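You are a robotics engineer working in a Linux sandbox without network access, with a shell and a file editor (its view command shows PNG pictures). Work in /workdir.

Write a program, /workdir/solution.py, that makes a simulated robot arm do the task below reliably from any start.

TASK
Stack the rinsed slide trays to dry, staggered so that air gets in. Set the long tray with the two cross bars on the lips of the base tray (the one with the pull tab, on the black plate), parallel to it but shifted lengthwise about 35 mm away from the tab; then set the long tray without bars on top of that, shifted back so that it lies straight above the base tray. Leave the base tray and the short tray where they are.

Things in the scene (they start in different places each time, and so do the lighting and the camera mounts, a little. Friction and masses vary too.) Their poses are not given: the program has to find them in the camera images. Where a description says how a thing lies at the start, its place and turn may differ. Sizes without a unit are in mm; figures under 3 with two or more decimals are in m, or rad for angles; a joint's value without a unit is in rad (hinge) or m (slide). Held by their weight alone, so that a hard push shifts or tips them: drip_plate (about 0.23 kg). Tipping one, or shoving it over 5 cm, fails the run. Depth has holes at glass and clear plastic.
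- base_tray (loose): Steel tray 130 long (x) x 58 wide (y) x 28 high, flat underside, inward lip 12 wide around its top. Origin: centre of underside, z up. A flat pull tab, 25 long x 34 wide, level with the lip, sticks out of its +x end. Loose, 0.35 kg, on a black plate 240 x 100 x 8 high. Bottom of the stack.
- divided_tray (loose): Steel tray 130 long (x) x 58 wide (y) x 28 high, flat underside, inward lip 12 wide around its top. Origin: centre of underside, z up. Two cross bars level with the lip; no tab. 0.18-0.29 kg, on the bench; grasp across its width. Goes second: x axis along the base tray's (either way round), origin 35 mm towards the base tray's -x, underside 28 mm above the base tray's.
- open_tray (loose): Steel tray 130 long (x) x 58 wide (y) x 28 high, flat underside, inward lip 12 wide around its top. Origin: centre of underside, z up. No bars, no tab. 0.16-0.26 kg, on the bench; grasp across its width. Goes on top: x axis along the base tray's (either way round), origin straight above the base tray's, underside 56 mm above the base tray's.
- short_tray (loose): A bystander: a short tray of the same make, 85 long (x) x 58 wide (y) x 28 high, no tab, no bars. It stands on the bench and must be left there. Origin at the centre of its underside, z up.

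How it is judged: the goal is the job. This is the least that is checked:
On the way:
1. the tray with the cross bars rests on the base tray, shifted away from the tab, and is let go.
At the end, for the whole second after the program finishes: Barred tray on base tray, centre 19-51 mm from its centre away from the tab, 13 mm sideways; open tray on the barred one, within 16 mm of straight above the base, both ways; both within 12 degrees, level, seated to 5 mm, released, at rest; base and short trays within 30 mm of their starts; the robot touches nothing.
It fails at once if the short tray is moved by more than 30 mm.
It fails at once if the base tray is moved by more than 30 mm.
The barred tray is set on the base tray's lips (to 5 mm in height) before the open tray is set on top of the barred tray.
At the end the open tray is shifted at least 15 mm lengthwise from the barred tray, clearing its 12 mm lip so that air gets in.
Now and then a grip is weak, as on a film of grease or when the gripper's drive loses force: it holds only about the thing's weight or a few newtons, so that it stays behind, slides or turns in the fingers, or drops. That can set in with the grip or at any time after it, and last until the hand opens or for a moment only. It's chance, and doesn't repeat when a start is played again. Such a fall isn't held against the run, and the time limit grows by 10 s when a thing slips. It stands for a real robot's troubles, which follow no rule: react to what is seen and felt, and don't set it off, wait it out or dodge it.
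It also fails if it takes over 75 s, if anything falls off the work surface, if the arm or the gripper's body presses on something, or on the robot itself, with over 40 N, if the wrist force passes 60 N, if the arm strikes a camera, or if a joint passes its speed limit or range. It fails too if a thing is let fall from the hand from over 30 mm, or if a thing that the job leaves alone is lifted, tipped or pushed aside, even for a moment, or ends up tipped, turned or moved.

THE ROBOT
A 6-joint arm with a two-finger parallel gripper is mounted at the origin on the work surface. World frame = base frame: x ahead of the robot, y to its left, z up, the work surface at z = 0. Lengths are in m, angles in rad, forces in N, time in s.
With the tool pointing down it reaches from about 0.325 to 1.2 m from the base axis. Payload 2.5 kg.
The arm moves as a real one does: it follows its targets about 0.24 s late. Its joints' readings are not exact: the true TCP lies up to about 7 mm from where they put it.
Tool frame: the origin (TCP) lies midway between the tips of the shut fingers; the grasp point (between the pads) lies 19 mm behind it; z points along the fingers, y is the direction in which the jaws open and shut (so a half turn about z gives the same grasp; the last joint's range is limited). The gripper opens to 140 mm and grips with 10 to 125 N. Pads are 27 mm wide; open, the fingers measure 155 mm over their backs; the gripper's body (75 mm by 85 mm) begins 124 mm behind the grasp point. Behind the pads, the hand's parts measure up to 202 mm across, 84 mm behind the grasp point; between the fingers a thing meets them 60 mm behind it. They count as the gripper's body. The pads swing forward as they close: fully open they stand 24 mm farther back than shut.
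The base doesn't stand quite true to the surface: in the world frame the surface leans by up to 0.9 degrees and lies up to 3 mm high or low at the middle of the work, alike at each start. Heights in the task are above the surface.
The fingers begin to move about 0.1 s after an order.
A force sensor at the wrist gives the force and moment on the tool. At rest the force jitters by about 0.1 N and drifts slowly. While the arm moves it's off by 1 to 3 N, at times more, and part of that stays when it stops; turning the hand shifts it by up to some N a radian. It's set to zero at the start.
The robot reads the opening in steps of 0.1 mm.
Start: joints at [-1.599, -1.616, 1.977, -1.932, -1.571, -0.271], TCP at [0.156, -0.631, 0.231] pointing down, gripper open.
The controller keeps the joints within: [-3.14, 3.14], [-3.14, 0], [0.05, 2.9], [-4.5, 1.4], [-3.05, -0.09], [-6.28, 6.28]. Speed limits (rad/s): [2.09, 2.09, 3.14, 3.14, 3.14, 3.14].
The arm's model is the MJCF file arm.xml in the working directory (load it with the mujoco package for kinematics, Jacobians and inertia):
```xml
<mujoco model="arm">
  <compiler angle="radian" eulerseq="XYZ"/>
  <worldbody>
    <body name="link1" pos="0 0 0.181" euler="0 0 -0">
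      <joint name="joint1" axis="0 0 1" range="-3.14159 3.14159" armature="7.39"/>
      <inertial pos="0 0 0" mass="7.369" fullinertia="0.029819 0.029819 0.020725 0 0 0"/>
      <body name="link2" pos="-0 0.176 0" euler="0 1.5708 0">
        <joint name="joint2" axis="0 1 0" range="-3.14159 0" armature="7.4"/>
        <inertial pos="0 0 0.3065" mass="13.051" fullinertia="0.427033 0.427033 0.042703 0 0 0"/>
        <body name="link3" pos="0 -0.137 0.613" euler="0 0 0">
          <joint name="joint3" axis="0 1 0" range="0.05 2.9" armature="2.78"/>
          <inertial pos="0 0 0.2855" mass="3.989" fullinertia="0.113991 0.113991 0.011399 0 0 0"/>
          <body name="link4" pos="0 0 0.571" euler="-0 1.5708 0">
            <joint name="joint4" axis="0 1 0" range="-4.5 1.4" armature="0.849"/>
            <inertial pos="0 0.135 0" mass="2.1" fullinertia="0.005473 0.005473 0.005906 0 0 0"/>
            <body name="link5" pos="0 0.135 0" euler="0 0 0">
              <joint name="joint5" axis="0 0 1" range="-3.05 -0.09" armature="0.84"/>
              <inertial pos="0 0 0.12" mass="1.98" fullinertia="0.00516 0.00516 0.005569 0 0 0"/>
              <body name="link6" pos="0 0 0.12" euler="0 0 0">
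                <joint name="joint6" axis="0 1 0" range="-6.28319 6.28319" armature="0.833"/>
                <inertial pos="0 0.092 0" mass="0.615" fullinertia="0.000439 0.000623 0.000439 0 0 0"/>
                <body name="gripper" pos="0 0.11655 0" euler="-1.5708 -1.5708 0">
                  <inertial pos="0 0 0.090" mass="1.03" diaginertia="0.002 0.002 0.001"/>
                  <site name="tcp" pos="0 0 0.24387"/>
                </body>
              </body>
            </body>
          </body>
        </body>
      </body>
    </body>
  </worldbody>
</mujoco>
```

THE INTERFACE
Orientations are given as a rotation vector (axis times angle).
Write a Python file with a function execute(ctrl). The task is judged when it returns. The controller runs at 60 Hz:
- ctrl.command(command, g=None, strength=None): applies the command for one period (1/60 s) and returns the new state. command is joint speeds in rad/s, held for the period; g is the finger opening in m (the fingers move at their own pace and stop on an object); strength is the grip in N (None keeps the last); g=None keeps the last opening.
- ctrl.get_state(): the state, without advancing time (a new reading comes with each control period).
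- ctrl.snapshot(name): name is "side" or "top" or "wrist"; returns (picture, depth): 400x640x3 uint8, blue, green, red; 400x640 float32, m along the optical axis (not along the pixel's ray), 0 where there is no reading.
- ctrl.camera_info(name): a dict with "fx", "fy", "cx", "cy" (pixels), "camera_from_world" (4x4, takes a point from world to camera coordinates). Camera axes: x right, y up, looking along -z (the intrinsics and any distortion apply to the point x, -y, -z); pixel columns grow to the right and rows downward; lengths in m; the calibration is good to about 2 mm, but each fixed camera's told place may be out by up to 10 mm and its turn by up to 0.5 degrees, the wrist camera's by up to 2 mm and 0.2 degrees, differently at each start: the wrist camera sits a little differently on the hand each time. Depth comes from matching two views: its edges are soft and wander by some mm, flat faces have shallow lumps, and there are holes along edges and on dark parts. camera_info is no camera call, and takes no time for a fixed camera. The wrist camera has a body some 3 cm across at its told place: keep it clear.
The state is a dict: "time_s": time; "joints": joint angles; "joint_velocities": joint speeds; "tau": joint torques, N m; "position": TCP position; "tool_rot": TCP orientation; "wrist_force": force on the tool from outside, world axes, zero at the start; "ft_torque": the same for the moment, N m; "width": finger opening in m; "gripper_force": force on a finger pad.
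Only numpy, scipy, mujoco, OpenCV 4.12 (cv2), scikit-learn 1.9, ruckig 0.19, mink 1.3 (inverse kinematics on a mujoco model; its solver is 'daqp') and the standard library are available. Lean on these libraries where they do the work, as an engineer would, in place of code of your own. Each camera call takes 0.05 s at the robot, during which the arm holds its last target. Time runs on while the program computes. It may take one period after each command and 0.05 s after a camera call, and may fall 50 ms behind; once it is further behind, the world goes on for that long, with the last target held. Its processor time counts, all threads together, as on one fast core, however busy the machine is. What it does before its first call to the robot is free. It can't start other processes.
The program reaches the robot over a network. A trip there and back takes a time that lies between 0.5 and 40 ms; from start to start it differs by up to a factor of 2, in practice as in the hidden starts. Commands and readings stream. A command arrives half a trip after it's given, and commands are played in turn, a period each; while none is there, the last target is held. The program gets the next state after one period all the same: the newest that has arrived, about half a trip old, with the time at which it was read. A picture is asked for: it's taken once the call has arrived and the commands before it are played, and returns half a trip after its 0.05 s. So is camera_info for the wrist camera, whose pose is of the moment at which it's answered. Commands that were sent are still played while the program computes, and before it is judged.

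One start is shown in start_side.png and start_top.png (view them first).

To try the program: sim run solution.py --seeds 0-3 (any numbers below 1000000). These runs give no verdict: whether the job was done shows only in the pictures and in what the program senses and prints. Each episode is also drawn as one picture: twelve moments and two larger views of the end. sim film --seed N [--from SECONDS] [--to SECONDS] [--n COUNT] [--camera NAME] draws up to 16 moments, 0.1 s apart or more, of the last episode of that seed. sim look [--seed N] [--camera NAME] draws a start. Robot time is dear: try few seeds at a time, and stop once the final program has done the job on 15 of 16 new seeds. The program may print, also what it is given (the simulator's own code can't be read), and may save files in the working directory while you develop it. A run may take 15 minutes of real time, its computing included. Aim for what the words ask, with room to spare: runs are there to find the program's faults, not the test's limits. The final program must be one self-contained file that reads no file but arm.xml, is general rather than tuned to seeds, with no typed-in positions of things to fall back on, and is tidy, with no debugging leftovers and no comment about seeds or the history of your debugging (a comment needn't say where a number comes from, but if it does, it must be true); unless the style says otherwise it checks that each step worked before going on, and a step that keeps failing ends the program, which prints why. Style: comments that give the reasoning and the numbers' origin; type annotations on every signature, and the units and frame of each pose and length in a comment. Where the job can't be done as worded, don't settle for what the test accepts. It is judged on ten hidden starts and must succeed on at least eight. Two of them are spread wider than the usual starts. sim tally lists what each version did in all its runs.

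View /workdir/start_side.png

View /workdir/start_top.png

```bash
cd /workdir; ls -la; sim --help; sim run --help; sim look --help; sim film --help; nproc; python -V
```

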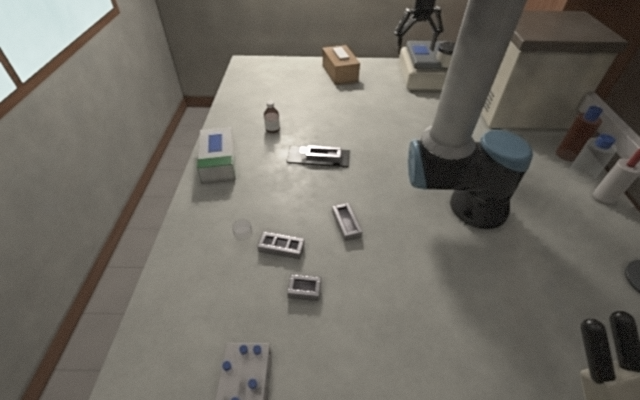

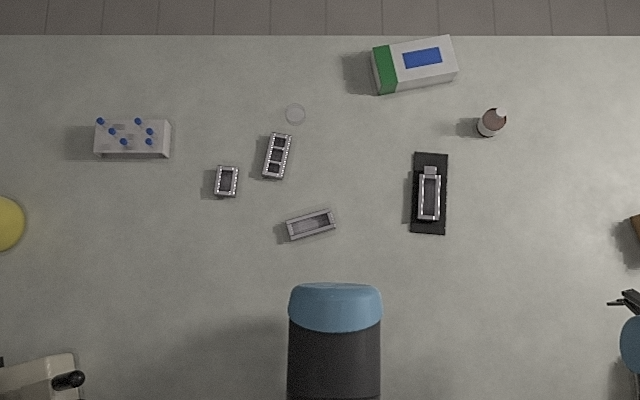

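```text
total 644
drwxr-xr-x  3 agent agent   4096 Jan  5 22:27 .
drwxr-xr-x 23 root  root    4096 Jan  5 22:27 ..
-rw-r--r--  1 agent agent   1916 Jan  1  1970 arm.xml
drwxr-xr-x  2 agent agent   4096 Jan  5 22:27 pics
-rw-r--r--  1 agent agent 319388 Jan  1  1970 start_side.png
-rw-r--r--  1 agent agent 321761 Jan  1  1970 start_top.png
usage: sim [-h] {run,look,film,tally} ...

positional arguments:
  {run,look,film,tally}

options:
  -h, --help            show this help message and exit
usage: sim run [-h] [--seeds SEEDS] [--film] program

positional arguments:
  program

options:
  -h, --help     show this help message and exit
  --seeds SEEDS
  --film
usage: sim look [-h] [--seed SEED] [--camera CAMERA]

options:
  -h, --help       show this help message and exit
  --seed SEED
  --camera CAMERA
usage: sim film [-h] [--seed SEED] [--from START] [--to STOP] [--n N]
                [--camera CAMERA]

options:
  -h, --help       show this help message and exit
  --seed SEED
  --from START
  --to STOP
  --n N
  --camera CAMERA
4
Python 3.13.15
```

```bash
cd /workdir; for s in 1 2 3 4 5 6; do sim look --seed $s --camera top; done; sim look --seed 1 --camera wrist; ls pics; sim tally
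```

```text
picture: /workdir/pics/look_1.png
picture: /workdir/pics/look_2.png
picture: /workdir/pics/look_3.png
picture: /workdir/pics/look_4.png
picture: /workdir/pics/look_5.png
picture: /workdir/pics/look_6.png
picture: /workdir/pics/look_7.png
look_1.png
look_2.png
look_3.png
look_4.png
look_5.png
look_6.png
look_7.png
no runs yet
```

```bash
cd /workdir; python -c "
import cv2,numpy as np
I=[cv2.imread(f'pics/look_{i}.png') for i in range(1,8)]
print([i.shape for i in I])
I.append(I[0]*0)
cv2.imwrite('m.png',np.vstack([np.hstack(I[i:i+2]) for i in range(0,8,2)]))"
```

View /workdir/m.png

```text
[(400, 640, 3), (400, 640, 3), (400, 640, 3), (400, 640, 3), (400, 640, 3), (400, 640, 3), (400, 640, 3)]
```

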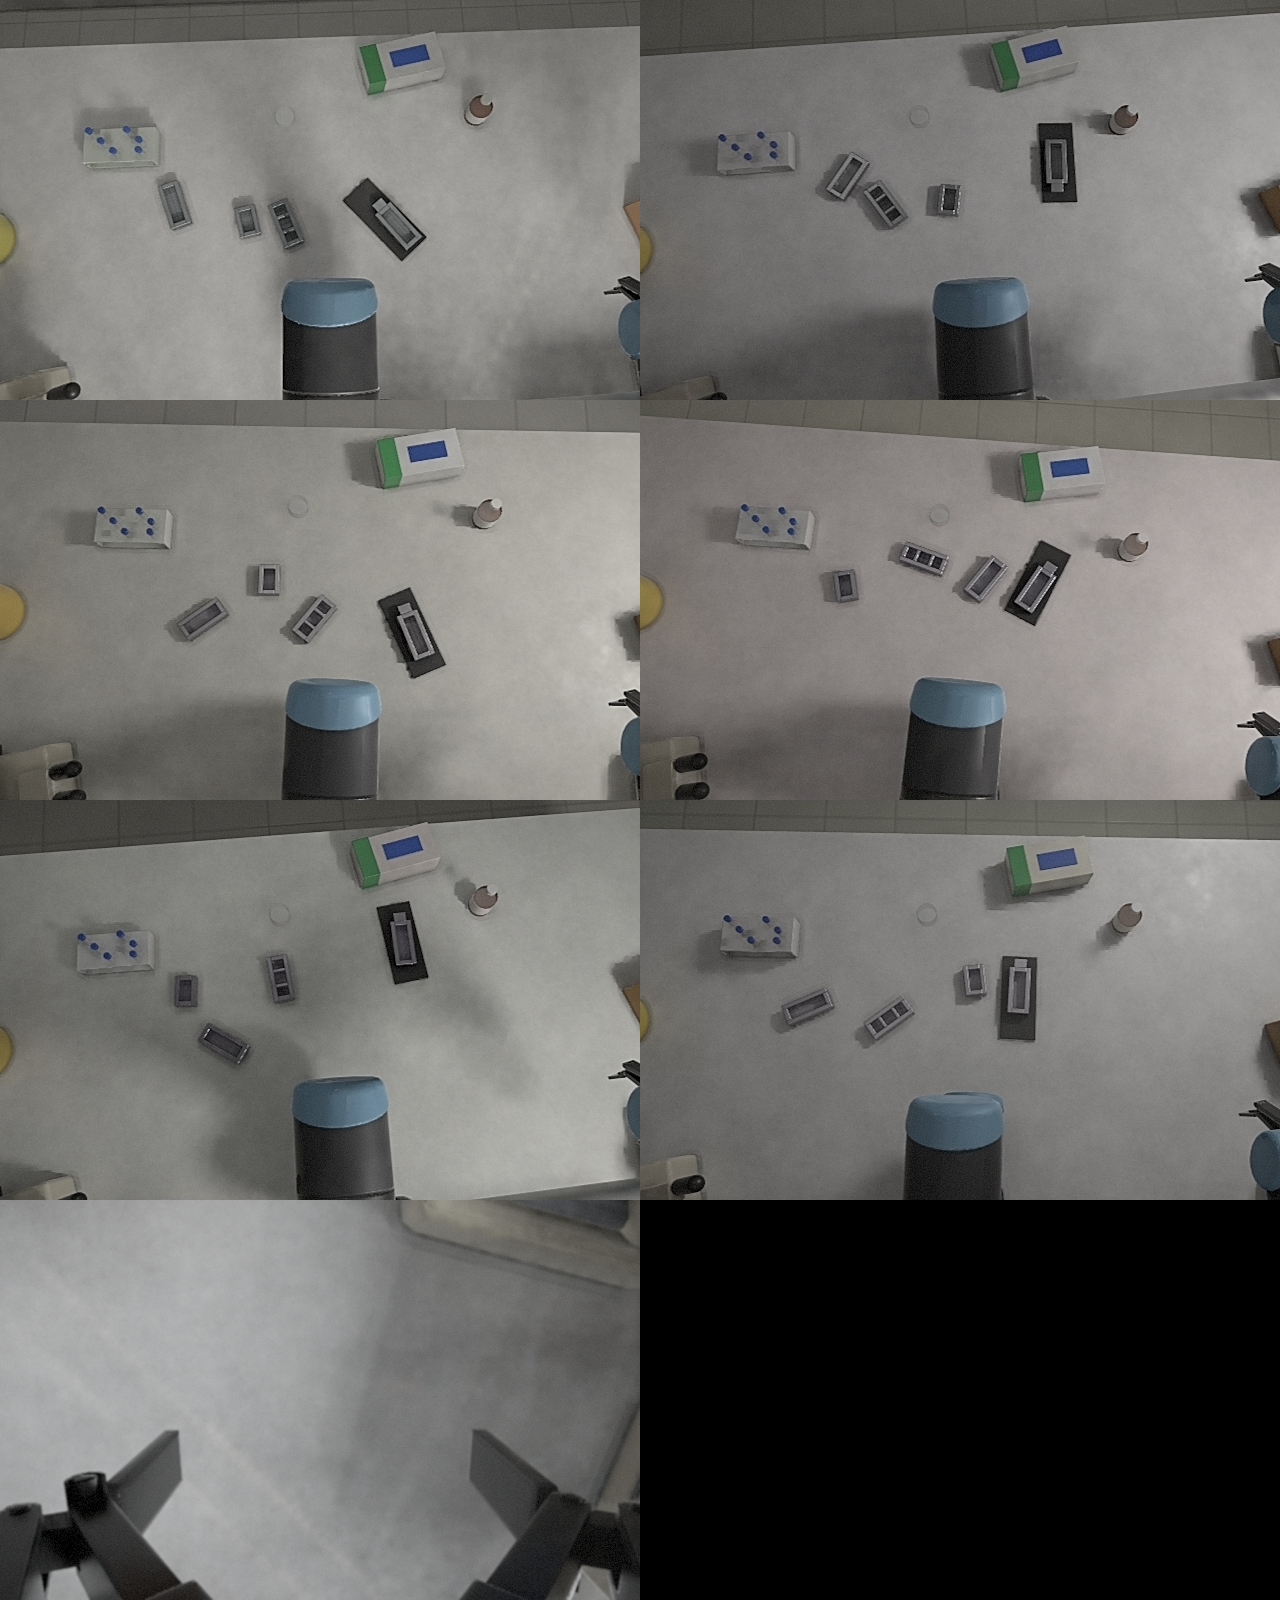

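```bash
cd /workdir; mkdir -p data; cat > probe0.py <<'E'
import pickle,time,numpy as np,os
def execute(ctrl):
    d={'state':ctrl.get_state()}
    for n in ('top','side','wrist'):
        d[n]=(*ctrl.snapshot(n),ctrl.camera_info(n))
        print(n,d[n][2],np.linalg.inv(d[n][2]['camera_from_world']), ctrl.get_state()['time_s'])
    print(d['state'])
    k=len([f for f in os.listdir('data') if f.startswith('p0')])
    pickle.dump(d,open(f'data/p0_{k}.pkl','wb'))
E
sim run probe0.py --seeds 1; ls data
```

```text
seed 1: ran (1.46 s)
  peaks (forces smoothed over 0.04 s; joint_speed as a share of its limit): {'wrist_N': 0.03, 'joint_speed': 0.0}
  printed:
    top {'fx': 520.7928419622425, 'fy': 520.7928419622425, 'cx': 320.94019681264535, 'cy': 198.6771600549211, 'camera_from_world': array([[-0.03524456, -0.99917522, -0.0201667 ,  0.06602471],
           [ 0.97336782, -0.03889417,  0.22592549, -0.50888554],
           [-0.22652351, -0.01166697,  0.97393582, -1.36904719],
           [ 0.        ,  0.        ,  0.        ,  1.        ]])} [[-0.03524456  0.97336782 -0.22652351  0.18753844]
     [-0.99917522 -0.03889417 -0.01166697  0.03020494]
     [-0.0201667   0.22592549  0.97393582  1.44966581]
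     [ 0.          0.          0.          1.        ]] 0.05
    side {'fx': 359.30860654550054, 'fy': 359.30860654550054, 'cx': 320.92300739993766, 'cy': 201.35632312028315, 'camera_from_world': array([[-0.99929949,  0.03337942, -0.01692188,  0.51849163],
           [-0.0359724 , -0.73203913,  0.6803122 ,  0.02264123],
           [ 0.01032095,  0.68044435,  0.73272707, -1.20922289],
           [ 0.        ,  0.        ,  0.        ,  1.        ]])} [[-0.99929949 -0.0359724   0.01032095  0.53142321]
     [ 0.03337942 -0.73203913  0.68044435  0.8220762 ]
     [-0.01692188  0.6803122   0.73272707  0.87940109]
     [ 0.          0.          0.          1.        ]] 0.1
    wrist {'fx': 434.5994486016171, 'fy': 434.5994486016171, 'cx': 318.07397458966153, 'cy': 194.70000214400602, 'camera_from_world': array([[-9.70613482e-01, -2.40642483e-01,  8.14682581e-04,
             3.95482390e-03],
           [ 2.34163458e-01, -9.45250361e-01, -2.27308668e-01,
            -6.03208823e-01],
           [ 5.54702012e-02, -2.20438089e-01,  9.73822420e-01,
            -6.09050679e-01],
           [ 0.00000000e+00,  0.00000000e+00,  0.00000000e+00,
             1.00000000e+00]])} [[-9.70613482e-01  2.34163458e-01  5.54702012e-02  1.78872233e-01]
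     [-2.40642483e-01 -9.45250361e-01 -2.20438089e-01 -7.03489627e-01]
     [ 8.14682581e-04 -2.27308668e-01  9.73822420e-01  4.55989390e-01]
     [ 0.00000000e+00  0.00000000e+00  0.00000000e+00  1.00000000e+00]] 0.1583
    {'time_s': 0.0, 'joints': array([-1.59899862, -1.61629613,  1.97740143, -1.93190551, -1.5707958 ,
           -0.27099581]), 'joint_velocities': array([-4.49986258e-04,  5.83738402e-04, -2.71858501e-03, -9.46595388e-05,
            2.09804806e-03,  2.37933865e-03]), 'tau': array([-3.98237978e-01, -3.95517797e+01, -4.48038445e+01, -4.27381743e+00,
            1.68729890e-02,  6.75808162e-03]), 'position': array([ 0.15627041, -0.63095158,  0.23121092]), 'tool_rot': array([ 2.47410437e+00, -1.93607703e+00,  4.29463405e-06]), 'wrist_force': array([0., 0., 0.]), 'ft_torque': array([0.00937852, 0.00625198, 0.00353393]), 'gripper_force': 0.0, 'width': 0.13996799999999998}
1 run
p0_0.pkl
```

```bash
cd /workdir; cat > v.py <<'E'
import pickle,numpy as np,cv2
def cloud(dep,ci):
    v,u=np.mgrid[:400,:640]
    P=np.stack([(u-ci['cx'])/ci['fx']*dep,-(v-ci['cy'])/ci['fy']*dep,-dep],-1)
    T=np.linalg.inv(ci['camera_from_world'])
    return P@T[:3,:3].T+T[:3,3]
def hm(dep,ci,lo=-.01,hi=.05):
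    P=cloud(dep,ci); m=(dep>0)&(abs(P[...,2])<.03)
    for t in (.01,.005,.003):
        A=np.c_[P[m][:,:2],np.ones(m.sum())]; c=np.linalg.lstsq(A,P[m][:,2],rcond=None)[0]
        h=P[...,2]-P[...,0]*c[0]-P[...,1]*c[1]-c[2]; m=(dep>0)&(abs(h)<t)
    print(c,h[m].std())
    im=cv2.applyColorMap(np.clip((h-lo)/(hi-lo)*255,0,255).astype(np.uint8),cv2.COLORMAP_TURBO); im[dep==0]=0
    return im
E
python -c "
from v import *
d=pickle.load(open('data/p0_0.pkl','rb'))
a=hm(*d['top'][1:]); b=hm(*d['side'][1:])
z=lambda i:cv2.resize(i[130:290,130:450],None,fx=4,fy=4,interpolation=cv2.INTER_NEAREST)
cv2.imwrite('m.png',np.vstack([np.hstack([a,b]),z(a),z(d['top'][0])]))
from scipy.spatial.transform import Rotation as R
s=d['state'];T=np.eye(4);T[:3,:3]=R.from_rotvec(s['tool_rot']).as_matrix();T[:3,3]=s['position']
print(T);print(np.linalg.inv(d['wrist'][2]['camera_from_world']@T))
"
```

View /workdir/m.png

```text
[ 0.00124104  0.01536672 -0.00882614] 0.0016540590329336882
[-0.0001321   0.00558669 -0.0081027 ] 0.0014894162757631473
[[ 2.40415147e-01 -9.70670159e-01  4.15687423e-07  1.56270410e-01]
 [-9.70670159e-01 -2.40415147e-01 -3.90522376e-06 -6.30951577e-01]
 [ 3.89062172e-06  5.35379569e-07 -1.00000000e+00  2.31210919e-01]
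 [ 0.00000000e+00  0.00000000e+00  0.00000000e+00  1.00000000e+00]]
[[ 2.34296659e-04  9.73821875e-01  2.27312340e-01  7.58452155e-02]
 [ 9.99999641e-01 -4.30976344e-05 -8.46092016e-04 -4.49954912e-03]
 [-8.14146290e-04  2.27312457e-01 -9.73821536e-01 -2.24778178e-01]
 [ 0.00000000e+00  0.00000000e+00  0.00000000e+00  1.00000000e+00]]
```

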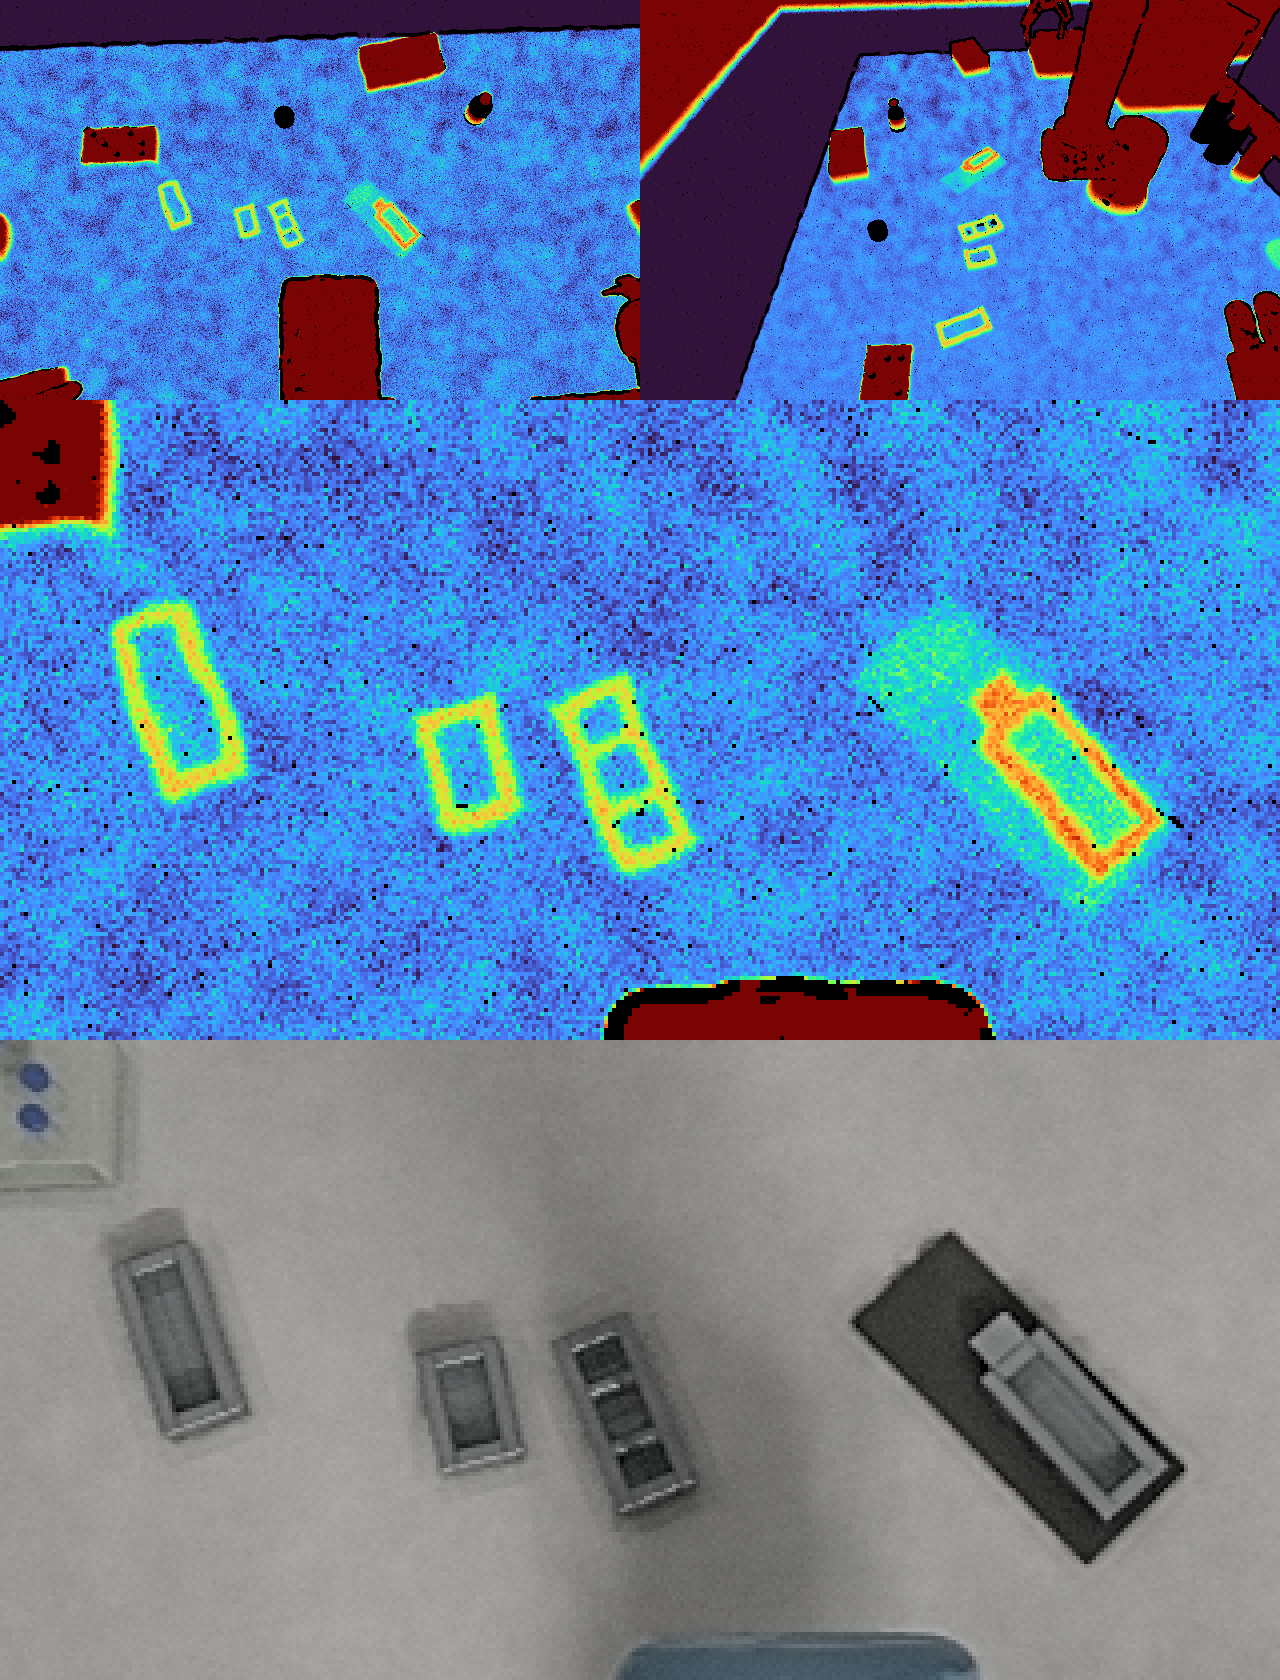

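```bash
cd /workdir; cat > core.py <<'E'
from __future__ import annotations
from dataclasses import dataclass
from functools import lru_cache
import cv2, mink, mujoco, numpy as np, ruckig
from scipy.optimize import linear_sum_assignment
from scipy.spatial.transform import Rotation, Slerp
cv2.setNumThreads(1)
DT=1/60
WIDTH,HEIGHT,LIP=.058,.028,.012
LENGTH={'base':.13,'barred':.13,'open':.13,'short':.085}
BAR_X,BAR_W=.021,.010
def pose(p=(0,0,0),rv=(0,0,0)):
    T=np.eye(4);T[:3,:3]=Rotation.from_rotvec(rv).as_matrix();T[:3,3]=p;return T
def frame(o,n,x):
    n=n/np.linalg.norm(n);y=np.cross(n,x);y/=np.linalg.norm(y)
    T=np.eye(4);T[:3]=np.c_[np.cross(y,n),y,n,o];return T
class View:
    def __init__(s,dep,ci):
        K=np.array([[ci['fx'],0,ci['cx']],[0,ci['fy'],ci['cy']],[0,0,1]])@np.diag([1,-1,-1.])
        C=np.asarray(ci['camera_from_world']);s.P=K@C[:3];W=np.linalg.inv(C)
        v,u=np.indices(dep.shape,dtype=np.float32);d=np.where(dep>0,dep,np.nan)
        s.points=np.dstack([u*d,v*d,d])@(W[:3,:3]@np.linalg.inv(K)).T+W[:3,3]
    def bench(s):
        p=s.points[::5,::5].reshape(-1,3);p=p[abs(p[:,2])<.04]
        r=p[:,2]-np.median(p[:,2])
        for t in (.012,.006,.004,.003,.003):
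            q=p[abs(r)<t];c=q.mean(0);n=np.linalg.eigh(np.cov(q.T))[1][:,0];n*=np.sign(n[2]);r=(p-c)@n
        return frame(c,n,[1,0,0])
    def heights(s,T,n,cell):
        h=((s.points-T[:3,3])@T[:3,2]).astype(np.float32)
        G=np.array([[cell,0,-n*cell],[0,cell,-n*cell],[0,0,0],[0,0,1]])
        return cv2.warpPerspective(h,s.P@T@G,(2*n+1,2*n+1),flags=cv2.INTER_NEAREST|cv2.WARP_INVERSE_MAP,borderValue=np.nan)
def metal(kind,x,y,g=0.):
    L=LENGTH[kind]/2
    out=(abs(x)<L+g)&(abs(y)<WIDTH/2+g)
    m=out&~((abs(x)<L-LIP-g)&(abs(y)<WIDTH/2-LIP-g))
    if kind=='barred': m|=out&(abs(abs(x)-BAR_X)<BAR_W/2+g)
    if kind=='base': m|=(x>L-LIP/2)&(x<L+.025+g)&(abs(y)<.017+g)
    return m
@lru_cache(None)
def template(kind,deg,cell):
    n=round(.104/cell);v,u=np.mgrid[-n:n+1,-n:n+1]*cell;c,s=np.cos(np.radians(deg)),np.sin(np.radians(deg))
    x,y=c*u+s*v,c*v-s*u
    m=metal(kind,x,y);a=(metal(kind,x,y,.008)|(abs(x)<LENGTH[kind]/2)&(abs(y)<WIDTH/2))&~m
    return (.5*m/m.sum()-.5*a/a.sum()).astype(np.float32)
def match(view,kind,T,reach,degs,cell):
    r=round(reach/cell);h=view.heights(T,r+round(.104/cell),cell)
    ev=np.where(h<.012,np.clip((h+.012)/.005,-1,1),0).astype(np.float32)
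    best=(-9,None)
    for d in degs:
        _,sc,_,(i,j)=cv2.minMaxLoc(cv2.matchTemplate(ev,template(kind,d,cell),cv2.TM_CCORR))
        if sc>best[0]:best=(sc,T@pose(((i-r)*cell,(j-r)*cell,0),(0,0,np.radians(d))))
    return best
def survey(view):
    B=view.bench();n,cell=400,.003
    h=view.heights(B@pose((0,0,HEIGHT)),n,cell)
    N,lab,st,cen=cv2.connectedComponentsWithStats((h>-.014).astype(np.uint8))
    fits=[]
    for i in range(1,N):
        if not .001<st[i,4]*cell**2<.016: continue
        c=(cen[i]-n)*cell
        fits.append([match(view,k,B@pose((*c,HEIGHT+.008*(k=='base'))),.04,range(0,360 if k=='base' else 180,4),.002) for k in LENGTH])
    S=np.array([[f[0] for f in r] for r in fits]);print(S.round(2))
    return {list(LENGTH)[j]:fits[i][j][1] for i,j in zip(*linear_sum_assignment(-S))}
class Arm:
    def __init__(s,ctrl):
        s.model=mujoco.MjModel.from_xml_path('arm.xml');s.cfg=mink.Configuration(s.model)
        s.task=mink.FrameTask('tcp','site',1.,1.);s.lim=[mink.ConfigurationLimit(s.model)]
        s.ctrl=ctrl;s.state=ctrl.get_state();s.cfg.update(np.array(s.state['joints']))
    def target(s): return s.cfg.get_transform_frame_to_world('tcp','site').as_matrix()
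    def step(s,T=None,**k):
        q=s.cfg.q
        if T is not None:
            s.task.set_target(mink.SE3.from_matrix(T))
            for _ in range(2): s.cfg.integrate_inplace(mink.solve_ik(s.cfg,[s.task],DT,'daqp',1e-9,limits=s.lim),DT)
        s.state=s.ctrl.command((s.cfg.q-q)/DT,**k)
    def move(s,G,v=.5,a=1.,stop=None):
        A=s.target();rv=Rotation.from_matrix(A[:3,:3].T@G[:3,:3]).as_rotvec()
        L=max(np.linalg.norm(G[:3,3]-A[:3,3]),.35*np.linalg.norm(rv),1e-5)
        i=ruckig.InputParameter(1);i.target_position=[L];i.current_position=[0];i.max_velocity=[v];i.max_acceleration=[a];i.max_jerk=[10.]
        tr=ruckig.Trajectory(1);ruckig.Ruckig(1).calculate(i,tr)
        for t in np.arange(DT,tr.duration+DT,DT):
            f=tr.at_time(min(t,tr.duration))[0][0]/L
            T=A@pose(rv=rv*f);T[:3,3]+=f*(G[:3,3]-A[:3,3]);s.step(T)
            if stop and stop():return True
    def wait(s,t,**k):
        for _ in range(round(t/DT)):s.step(**k)
E
cat > rec.py <<'E'
import pickle,os,numpy as np
class Rec:
    def __init__(s,c): s.c=c;s.log=[];s.snaps=[];s.g=None
    def get_state(s): return s.c.get_state()
    def command(s,v,g=None,strength=None):
        st=s.c.command(v,g=g,strength=strength)
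        if g is not None:s.g=g
        s.log.append((np.array(v),s.g,st));return st
    def snapshot(s,n):
        r=s.c.snapshot(n);s.snaps.append([n,r[0],r[1],None,s.c.get_state()]);return r
    def camera_info(s,n):
        r=s.c.camera_info(n)
        if s.snaps and s.snaps[-1][3] is None:s.snaps[-1][3]=r
        return r
    def save(s):
        k=len([f for f in os.listdir('/workdir/data') if f.startswith('r_')])
        pickle.dump((s.log,s.snaps),open(f'/workdir/data/r_{k}_{os.getpid()}.pkl','wb'));print('saved',f'r_{k}_{os.getpid()}')
E
cat > probe1.py <<'E'
import sys;sys.path.insert(0,'/workdir')
from core import *
from rec import Rec
def execute(c):
    c=Rec(c)
    try: run(c)
    finally: c.save()
def run(c):
    np.set_printoptions(precision=4,suppress=True)
    a=Arm(c);look=lambda n:View(c.snapshot(n)[1],c.camera_info(n))
    tr=survey(look('top'))
    def over(T,z):
        x=T[:3,0]*np.sign(T[:3,0]@a.target()[:3,0]);return frame(T[:3,3]+z*T[:3,2],-T[:3,2],x)
    a.step(g=.078,strength=30);print(a.state['time_s'])
    a.move(over(tr['base'],.2))
    for k in ('base','barred'):
        a.move(over(tr[k],.1));a.wait(.6);v=look('wrist');B=v.bench()
        p=tr[k][:3,3];p=p-B[:3,2]*((p-B[:3,3])@B[:3,2]-HEIGHT-.008*(k=='base'))
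        s,T=match(v,k,frame(p,B[:3,2],tr[k][:3,0]),.035,range(-8,9),.001);print(k,s,T[:3,3],tr[k][:3,3],B[:3,2])
    a.move(over(T,.015),.2);a.wait(.5);look('wrist')
    f0=a.state['wrist_force'][2]
    a.move(over(T,-.023),.04);a.wait(.5);look('wrist')
    a.wait(1,g=0.);look('wrist')
    a.move(over(T,.03),.2);a.wait(.6);look('wrist')
    a.move(over(T,-.017),.1);a.wait(.6);f0=a.state['wrist_force'][2]
    print(a.move(over(T,-.027),.008,stop=lambda:a.state['wrist_force'][2]-f0>5),a.state['time_s'])
    a.wait(.6);a.wait(.8,g=.078);a.move(over(T,.1),.2);a.wait(.5);look('wrist')
E
python -c "
from core import *
import pickle,time
d=pickle.load(open('data/p0_0.pkl','rb'))
for n in('top','side'):
  t=time.time();r=survey(View(*d[n][1:]));print(time.time()-t,{k:v[:3,[3,0]].T.round(3).tolist() for k,v in r.items()})
"
```

```text
[[0.16 0.16 0.17 0.22]
 [0.13 0.07 0.1  0.12]
 [0.14 0.08 0.13 0.09]
 [0.14 0.15 0.12 0.25]
 [0.13 0.16 0.12 0.26]
 [0.72 0.47 0.58 0.47]
 [0.27 0.68 0.63 0.51]
 [0.18 0.44 0.43 0.77]
 [0.35 0.55 0.67 0.55]
 [0.13 0.13 0.12 0.15]
 [0.16 0.14 0.15 0.2 ]]
1.9930245876312256 {'base': [[0.436, -0.161, 0.025], [0.809, 0.588, 0.01]], 'barred': [[0.454, 0.149, 0.022], [0.94, 0.342, 0.006]], 'short': [[0.465, 0.257, 0.024], [0.978, 0.208, 0.004]], 'open': [[0.519, 0.462, 0.027], [0.94, 0.342, 0.006]]}
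[[0.1  0.09 0.09 0.1 ]
 [0.23 0.17 0.17 0.22]
 [0.63 0.33 0.43 0.37]
 [0.33 0.63 0.57 0.51]
 [0.24 0.37 0.4  0.73]
 [0.52 0.67 0.81 0.66]
 [0.12 0.13 0.12 0.15]]
1.2161221504211426 {'base': [[0.441, -0.18, 0.027], [0.766, 0.643, 0.003]], 'barred': [[0.463, 0.135, 0.021], [0.94, 0.342, 0.002]], 'short': [[0.473, 0.24, 0.021], [0.978, 0.208, 0.001]], 'open': [[0.526, 0.445, 0.022], [0.94, 0.342, 0.002]]}
```

```bash
cd /workdir; sim run probe1.py --seeds 1; python -c "import matplotlib; print(matplotlib.__version__)"; ls data
```

```text
seed 1: ran (19.07 s, 2.38 s of it while the program computed)
  peaks (forces smoothed over 0.04 s; joint_speed as a share of its limit): {'wrist_N': 39.12, 'joint_speed': 0.63}
  printed:
    [[0.16 0.16 0.17 0.22]
     [0.13 0.07 0.1  0.12]
     [0.14 0.08 0.13 0.09]
     [0.14 0.15 0.12 0.25]
     [0.13 0.16 0.12 0.26]
     [0.72 0.47 0.58 0.47]
     [0.27 0.68 0.63 0.51]
     [0.18 0.44 0.43 0.77]
     [0.35 0.55 0.67 0.55]
     [0.13 0.13 0.12 0.15]
     [0.16 0.14 0.15 0.2 ]]
    2.2833
    base 0.9205796718597412 [ 0.4409 -0.186   0.0344] [ 0.4363 -0.1609  0.0255] [-0.0035  0.0005  1.    ]
    barred 0.8900347352027893 [0.4666 0.1272 0.029 ] [0.4544 0.1493 0.0221] [-0.01   -0.0001  0.9999]
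    True 14.825
    saved r_0_1482
seed 1 drawn, picture: /workdir/pics/film_2_1.png
1 run
p0_0.pkl
r_0_1482.pkl
Traceback (most recent call last):
  File "<string>", line 1, in <module>
    import matplotlib; print(matplotlib.__version__)
    ^^^^^^^^^^^^^^^^^
ModuleNotFoundError: No module named 'matplotlib'
```

```bash
cd /workdir; cat > a1.py <<'E'
from v import *
from core import *
np.set_printoptions(precision=4,suppress=True,linewidth=150)
log,sn=pickle.load(open('data/r_0_1482.pkl','rb'))
rows=[]
for n,im,dep,ci,s in sn[1:]:
    rows.append(np.hstack([im,hm(dep,ci,-.01,.09)]))
    print('cam in tool',np.linalg.inv(ci['camera_from_world']@pose(s['position'],s['tool_rot']))[:3,3])
cv2.imwrite('m.png',np.vstack([rows[i] for i in (0,1,3,4,5)]))
q=sn[0][4]['joints'].copy();m=mujoco.MjModel.from_xml_path('arm.xml');d=mujoco.MjData(m)
for i,(v,g,s) in enumerate(log):
    q+=v/60;d.qpos=q;mujoco.mj_kinematics(m,d)
    if i%12==0 or 14.6<s['time_s']<15.3 and i%2==0: print('%.2f'%s['time_s'],d.site_xpos[0],s['position'],s['wrist_force'].round(1),'%.4f %.1f'%(s['width'],s['gripper_force']))
E
python a1.py
```

View /workdir/m.png

```text
[ 0.0038 -0.0001 -0.0032] 0.0007735487344177345
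cam in tool [ 0.0758 -0.0045 -0.2248]
[ 0.0105  0.0002 -0.0038] 0.0008248100562038238
cam in tool [ 0.0758 -0.0045 -0.2248]
[ 0.0105  0.0002 -0.0044] 0.0008073423851460344
cam in tool [ 0.0758 -0.0045 -0.2248]
[ 0.0118  0.0012 -0.0051] 0.0008289935895245934
cam in tool [ 0.0758 -0.0045 -0.2248]
[ 0.0115  0.0012 -0.005 ] 0.0008317469139325686
cam in tool [ 0.0758 -0.0045 -0.2248]
[ 0.0099  0.0001 -0.004 ] 0.0007319005914797011
cam in tool [ 0.0758 -0.0045 -0.2248]
[ 0.0097 -0.0004 -0.0034] 0.0008447754308648386
cam in tool [ 0.0758 -0.0045 -0.2248]
2.28 [ 0.1563 -0.6309  0.2312] [ 0.1563 -0.6309  0.2312] [0.2 0.  0. ] 0.1400 0.0
2.48 [ 0.1623 -0.6209  0.2311] [ 0.1565 -0.6306  0.2312] [-0.1 -0.2 -0.7] 0.1135 0.0
2.68 [ 0.188  -0.578   0.2306] [ 0.1631 -0.6196  0.231 ] [-0.7 -2.1  0.9] 0.0780 0.0
2.88 [ 0.2333 -0.5023  0.2296] [ 0.1869 -0.5812  0.2309] [-1.9 -0.3  0.5] 0.0780 0.0
3.08 [ 0.2847 -0.4165  0.2286] [ 0.2294 -0.5129  0.2307] [-1.5 -1.1 -2.1] 0.0780 0.0
3.28 [ 0.3361 -0.3307  0.2275] [ 0.2799 -0.4309  0.2297] [ 0.   0.5 -1.5] 0.0780 0.0
3.48 [ 0.3863 -0.2469  0.2265] [ 0.3315 -0.346   0.2283] [-0.6 -0.6 -1.3] 0.0780 0.0
3.68 [ 0.4212 -0.1887  0.2257] [ 0.3803 -0.2644  0.2269] [-2.7  0.2 -2.9] 0.0780 0.0
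3.88 [ 0.4354 -0.1649  0.2255] [ 0.4149 -0.2033  0.226 ] [-2.4  0.6 -1. ] 0.0780 0.0
4.08 [ 0.436  -0.1639  0.2238] [ 0.4312 -0.1732  0.2256] [-2.1  0.7  0.1] 0.0780 0.0
4.28 [ 0.4361 -0.1634  0.1938] [ 0.4354 -0.1657  0.2219] [-2.2  0.3  0.8] 0.0780 0.0
4.48 [ 0.4362 -0.1627  0.144 ] [ 0.4365 -0.1643  0.1954] [-2.6  0.5  1.5] 0.0780 0.0
4.68 [ 0.4362 -0.1624  0.1256] [ 0.4366 -0.1633  0.1533] [-1.6 -1.3 -1.5] 0.0780 0.0
4.88 [ 0.4362 -0.1624  0.1255] [ 0.4362 -0.1625  0.1313] [-2.4 -0.4 -0.7] 0.0780 0.0
5.08 [ 0.4362 -0.1624  0.1255] [ 0.4362 -0.1624  0.1265] [-2.8  0.3 -0.1] 0.0780 0.0
5.28 [ 0.4362 -0.1624  0.1255] [ 0.4362 -0.1624  0.1256] [-2.6  0.1 -0. ] 0.0780 0.0
5.59 [ 0.4365 -0.157   0.1254] [ 0.4362 -0.1623  0.1255] [-2.4  0.   0.1] 0.0780 0.0
5.79 [ 0.4388 -0.1171  0.125 ] [ 0.4367 -0.1549  0.1254] [-2.7 -1.  -0.7] 0.0780 0.0
5.99 [ 0.4435 -0.0374  0.1241] [ 0.4395 -0.1189  0.1251] [-4.5 -3.3  0.1] 0.0780 0.0
6.19 [0.4491 0.0587 0.1231] [ 0.4456 -0.0467  0.1243] [-2.7  1.9  0.3] 0.0780 0.0
6.39 [0.4528 0.1229 0.1224] [0.4514 0.0408 0.1234] [-3.3  2.6 -0.6] 0.0780 0.0
6.59 [0.4542 0.1472 0.1221] [0.4538 0.1073 0.1227] [-3.7  1.6 -0.4] 0.0780 0.0
6.79 [0.4542 0.1478 0.1221] [0.4543 0.1386 0.1223] [-3.7  1.2 -1. ] 0.0780 0.0
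6.99 [0.4542 0.1478 0.1221] [0.4542 0.1461 0.1221] [-2.9  0.5 -0.1] 0.0780 0.0
7.19 [0.4542 0.1478 0.1221] [0.4542 0.1475 0.1221] [-3.4  0.3 -0. ] 0.0780 0.0
7.50 [0.4546 0.1471 0.1196] [0.4542 0.1478 0.1221] [-3.2  0.2  0.2] 0.0780 0.0
7.70 [0.4592 0.1394 0.0902] [0.4552 0.1466 0.1177] [-3.4 -0.1  1.4] 0.0780 0.0
7.90 [0.4649 0.1298 0.054 ] [0.4594 0.1401 0.0932] [-3.6  0.4  0.9] 0.0780 0.0
8.10 [0.4665 0.1271 0.044 ] [0.4641 0.1318 0.0615] [-3.9  0.5 -0.3] 0.0780 0.0
8.30 [0.4665 0.1271 0.044 ] [0.4658 0.1281 0.0474] [-3.6  0.8  0.3] 0.0780 0.0
8.50 [0.4665 0.1271 0.044 ] [0.4663 0.1273 0.0446] [-2.9  0.4 -0. ] 0.0780 0.0
8.75 [0.4665 0.1271 0.0425] [0.4664 0.1272 0.044 ] [-3.   0.3  0.2] 0.0780 0.0
8.95 [0.4666 0.1271 0.0345] [0.4666 0.1271 0.042 ] [-3.3  0.4 -0.1] 0.0780 0.0
9.15 [0.4666 0.1272 0.0265] [0.4666 0.1271 0.0355] [-2.9  0.3  0.7] 0.0780 0.0
9.35 [0.4667 0.1272 0.0185] [0.4667 0.1272 0.0278] [-3.4 -0.2  0.2] 0.0780 0.0
9.55 [0.4668 0.1272 0.0105] [0.4667 0.1272 0.0198] [-2.7  0.9  0.4] 0.0780 0.0
9.75 [0.4668 0.1272 0.006 ] [0.4668 0.1271 0.0119] [-3.   0.4  0.6] 0.0780 0.0
9.95 [0.4668 0.1272 0.006 ] [0.4668 0.1272 0.0072] [-3.2  0.3 -0.3] 0.0780 0.0
10.15 [0.4668 0.1272 0.006 ] [0.4668 0.1272 0.0062] [-3.   0.2  0.2] 0.0780 0.0
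10.41 [0.4668 0.1272 0.006 ] [0.4668 0.1272 0.006 ] [-2.9  0.3  0.1] 0.0757 0.0
10.61 [0.4668 0.1272 0.006 ] [0.4672 0.1271 0.0062] [-2.6  0.2  3.6] 0.0566 31.8
10.81 [0.4668 0.1272 0.006 ] [0.4672 0.1271 0.0063] [-2.7  0.1  3.6] 0.0566 31.8
11.01 [0.4668 0.1272 0.006 ] [0.4672 0.1271 0.0062] [-2.7  0.1  3.6] 0.0566 31.8
11.21 [0.4668 0.1272 0.006 ] [0.4672 0.1271 0.0062] [-2.6  0.2  3.8] 0.0566 31.8
11.46 [0.4668 0.1272 0.0086] [0.4672 0.1271 0.0062] [-2.2  0.3  2.8] 0.0566 31.8
11.66 [0.4665 0.1271 0.0382] [0.4664 0.1272 0.0104] [-3.5 -0.5 -3.5] 0.0566 31.3
11.86 [0.4663 0.1271 0.0587] [0.4666 0.1271 0.0339] [-4.   0.6 -0.9] 0.0566 31.3
12.06 [0.4663 0.1271 0.059 ] [0.4667 0.1271 0.0531] [-2.7  0.5 -1.6] 0.0566 31.3
12.26 [0.4663 0.1271 0.059 ] [0.4663 0.1272 0.0578] [-3.   0.8 -2.1] 0.0566 31.3
12.46 [0.4663 0.1271 0.059 ] [0.4661 0.1272 0.0587] [-3.2  0.3 -2. ] 0.0566 31.3
12.71 [0.4663 0.1271 0.0551] [0.4661 0.1272 0.0588] [-3.   0.2 -1.7] 0.0566 31.3
12.91 [0.4665 0.1271 0.0356] [0.4664 0.1272 0.0538] [-2.2  0.4 -1.4] 0.0566 31.3
13.11 [0.4667 0.1272 0.0161] [0.4666 0.1272 0.0379] [-3.1  1.6 -1.3] 0.0566 31.3
13.31 [0.4668 0.1272 0.012 ] [0.4665 0.1272 0.0204] [-2.1  1.1 -3. ] 0.0566 31.3
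13.51 [0.4668 0.1272 0.012 ] [0.4665 0.1272 0.0134] [-3.1  0.5 -2.1] 0.0566 31.3
13.71 [0.4668 0.1272 0.012 ] [0.4665 0.1272 0.0121] [-3.   0.3 -2.4] 0.0566 31.3
13.91 [0.4668 0.1272 0.0118] [0.4666 0.1272 0.0119] [-2.8  0.3 -2.3] 0.0566 31.3
14.11 [0.4668 0.1272 0.0102] [0.4666 0.1272 0.0115] [-2.9  0.3 -2. ] 0.0566 31.3
14.31 [0.4668 0.1272 0.0086] [0.4666 0.1272 0.0103] [-3.   0.4 -2.1] 0.0566 31.3
14.51 [0.4668 0.1272 0.007 ] [0.4666 0.1272 0.0087] [-3.2  0.7 -2.5] 0.0566 31.3
14.61 [0.4668 0.1272 0.0062] [0.4666 0.1272 0.0079] [-3.   0.6 -2.2] 0.0566 31.3
14.64 [0.4668 0.1272 0.0059] [0.4666 0.1272 0.0077] [-3.   0.6 -2. ] 0.0566 31.3
14.68 [0.4668 0.1272 0.0057] [0.4666 0.1272 0.0074] [-2.7  0.5 -2.4] 0.0566 31.3
14.71 [0.4668 0.1272 0.0054] [0.4666 0.1272 0.0071] [-3.   0.5 -2.2] 0.0566 31.3
14.74 [0.4668 0.1272 0.0051] [0.4666 0.1272 0.0069] [-3.   0.2 -1.9] 0.0566 31.3
14.78 [0.4669 0.1272 0.0049] [0.4666 0.1272 0.0066] [-2.7  0.3 -2.4] 0.0566 31.3
14.81 [0.4669 0.1272 0.0046] [0.4667 0.1272 0.0063] [-2.9  0.3 -2.1] 0.0566 31.3
14.84 [0.4669 0.1272 0.0045] [0.4668 0.1271 0.0062] [-6.1  0.7 11.5] 0.0566 32.3
14.88 [0.4669 0.1272 0.0045] [0.4671 0.1271 0.0062] [-7.3  0.2 16.5] 0.0566 32.8
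14.91 [0.4669 0.1272 0.0045] [0.4674 0.1271 0.0061] [-8.4  0.3 21.3] 0.0566 33.2
14.94 [0.4669 0.1272 0.0045] [0.4677 0.1271 0.0061] [-9.6  0.2 25.1] 0.0566 33.5
14.97 [0.4669 0.1272 0.0045] [0.4679 0.1271 0.0061] [-9.9  0.1 28.7] 0.0566 33.8
15.01 [0.4669 0.1272 0.0045] [0.4681 0.1271 0.0061] [-10.5  -0.2  31. ] 0.0566 33.9
15.04 [0.4669 0.1272 0.0045] [0.4683 0.127  0.0061] [-10.8   0.   32.7] 0.0566 34.1
15.07 [0.4669 0.1272 0.0045] [0.4684 0.127  0.006 ] [-11.1   0.2  34.1] 0.0566 34.2
15.11 [0.4669 0.1272 0.0045] [0.4685 0.127  0.006 ] [-11.4  -0.2  35.1] 0.0566 34.3
15.14 [0.4669 0.1272 0.0045] [0.4685 0.127  0.006 ] [-11.6  -0.1  36. ] 0.0566 34.3
15.18 [0.4669 0.1272 0.0045] [0.4686 0.127  0.006 ] [-11.8  -0.   36.4] 0.0566 34.4
15.21 [0.4669 0.1272 0.0045] [0.4686 0.127  0.006 ] [-12.   -0.2  36.7] 0.0566 34.4
15.24 [0.4669 0.1272 0.0045] [0.4687 0.127  0.006 ] [-11.8   0.1  37.1] 0.0566 34.4
15.28 [0.4669 0.1272 0.0045] [0.4687 0.127  0.006 ] [-12.1   0.2  37.3] 0.0566 34.5
15.31 [0.4669 0.1272 0.0045] [0.4687 0.127  0.006 ] [-11.9   0.1  37.4] 0.0566 34.5
15.51 [0.4669 0.1272 0.0045] [0.4687 0.127  0.006 ] [-12.2   0.1  38.2] 0.0566 34.5
15.71 [0.4669 0.1272 0.0045] [0.4669 0.1271 0.0045] [-3.3  0.3 -0.2] 0.0780 0.0
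15.91 [0.4669 0.1272 0.0045] [0.4669 0.1272 0.0045] [-3.1  0.5 -0.1] 0.0780 0.0
16.11 [0.4669 0.1272 0.0045] [0.4669 0.1271 0.0045] [-3.2 -0.  -0. ] 0.0780 0.0
16.31 [0.4668 0.1272 0.0054] [0.4669 0.1271 0.0045] [-3.2  0.2 -0. ] 0.0780 0.0
16.51 [0.4666 0.1272 0.0311] [0.4666 0.1272 0.0071] [-3.7 -0.2 -1.6] 0.0780 0.0
16.71 [0.4662 0.1271 0.0711] [0.4667 0.1271 0.0289] [-3.2  0.4 -1. ] 0.0780 0.0
16.91 [0.4658 0.1271 0.1108] [0.4669 0.1271 0.065 ] [-2.  -0.2 -0.2] 0.0780 0.0
17.11 [0.4656 0.1271 0.1289] [0.4668 0.1271 0.1027] [-3.1  0.5  0.5] 0.0780 0.0
17.31 [0.4656 0.1271 0.129 ] [0.4663 0.1271 0.1234] [-2.5 -0.1 -0.3] 0.0780 0.0
17.51 [0.4656 0.1271 0.129 ] [0.4658 0.1271 0.128 ] [-2.9  0.2 -0.4] 0.0780 0.0
```

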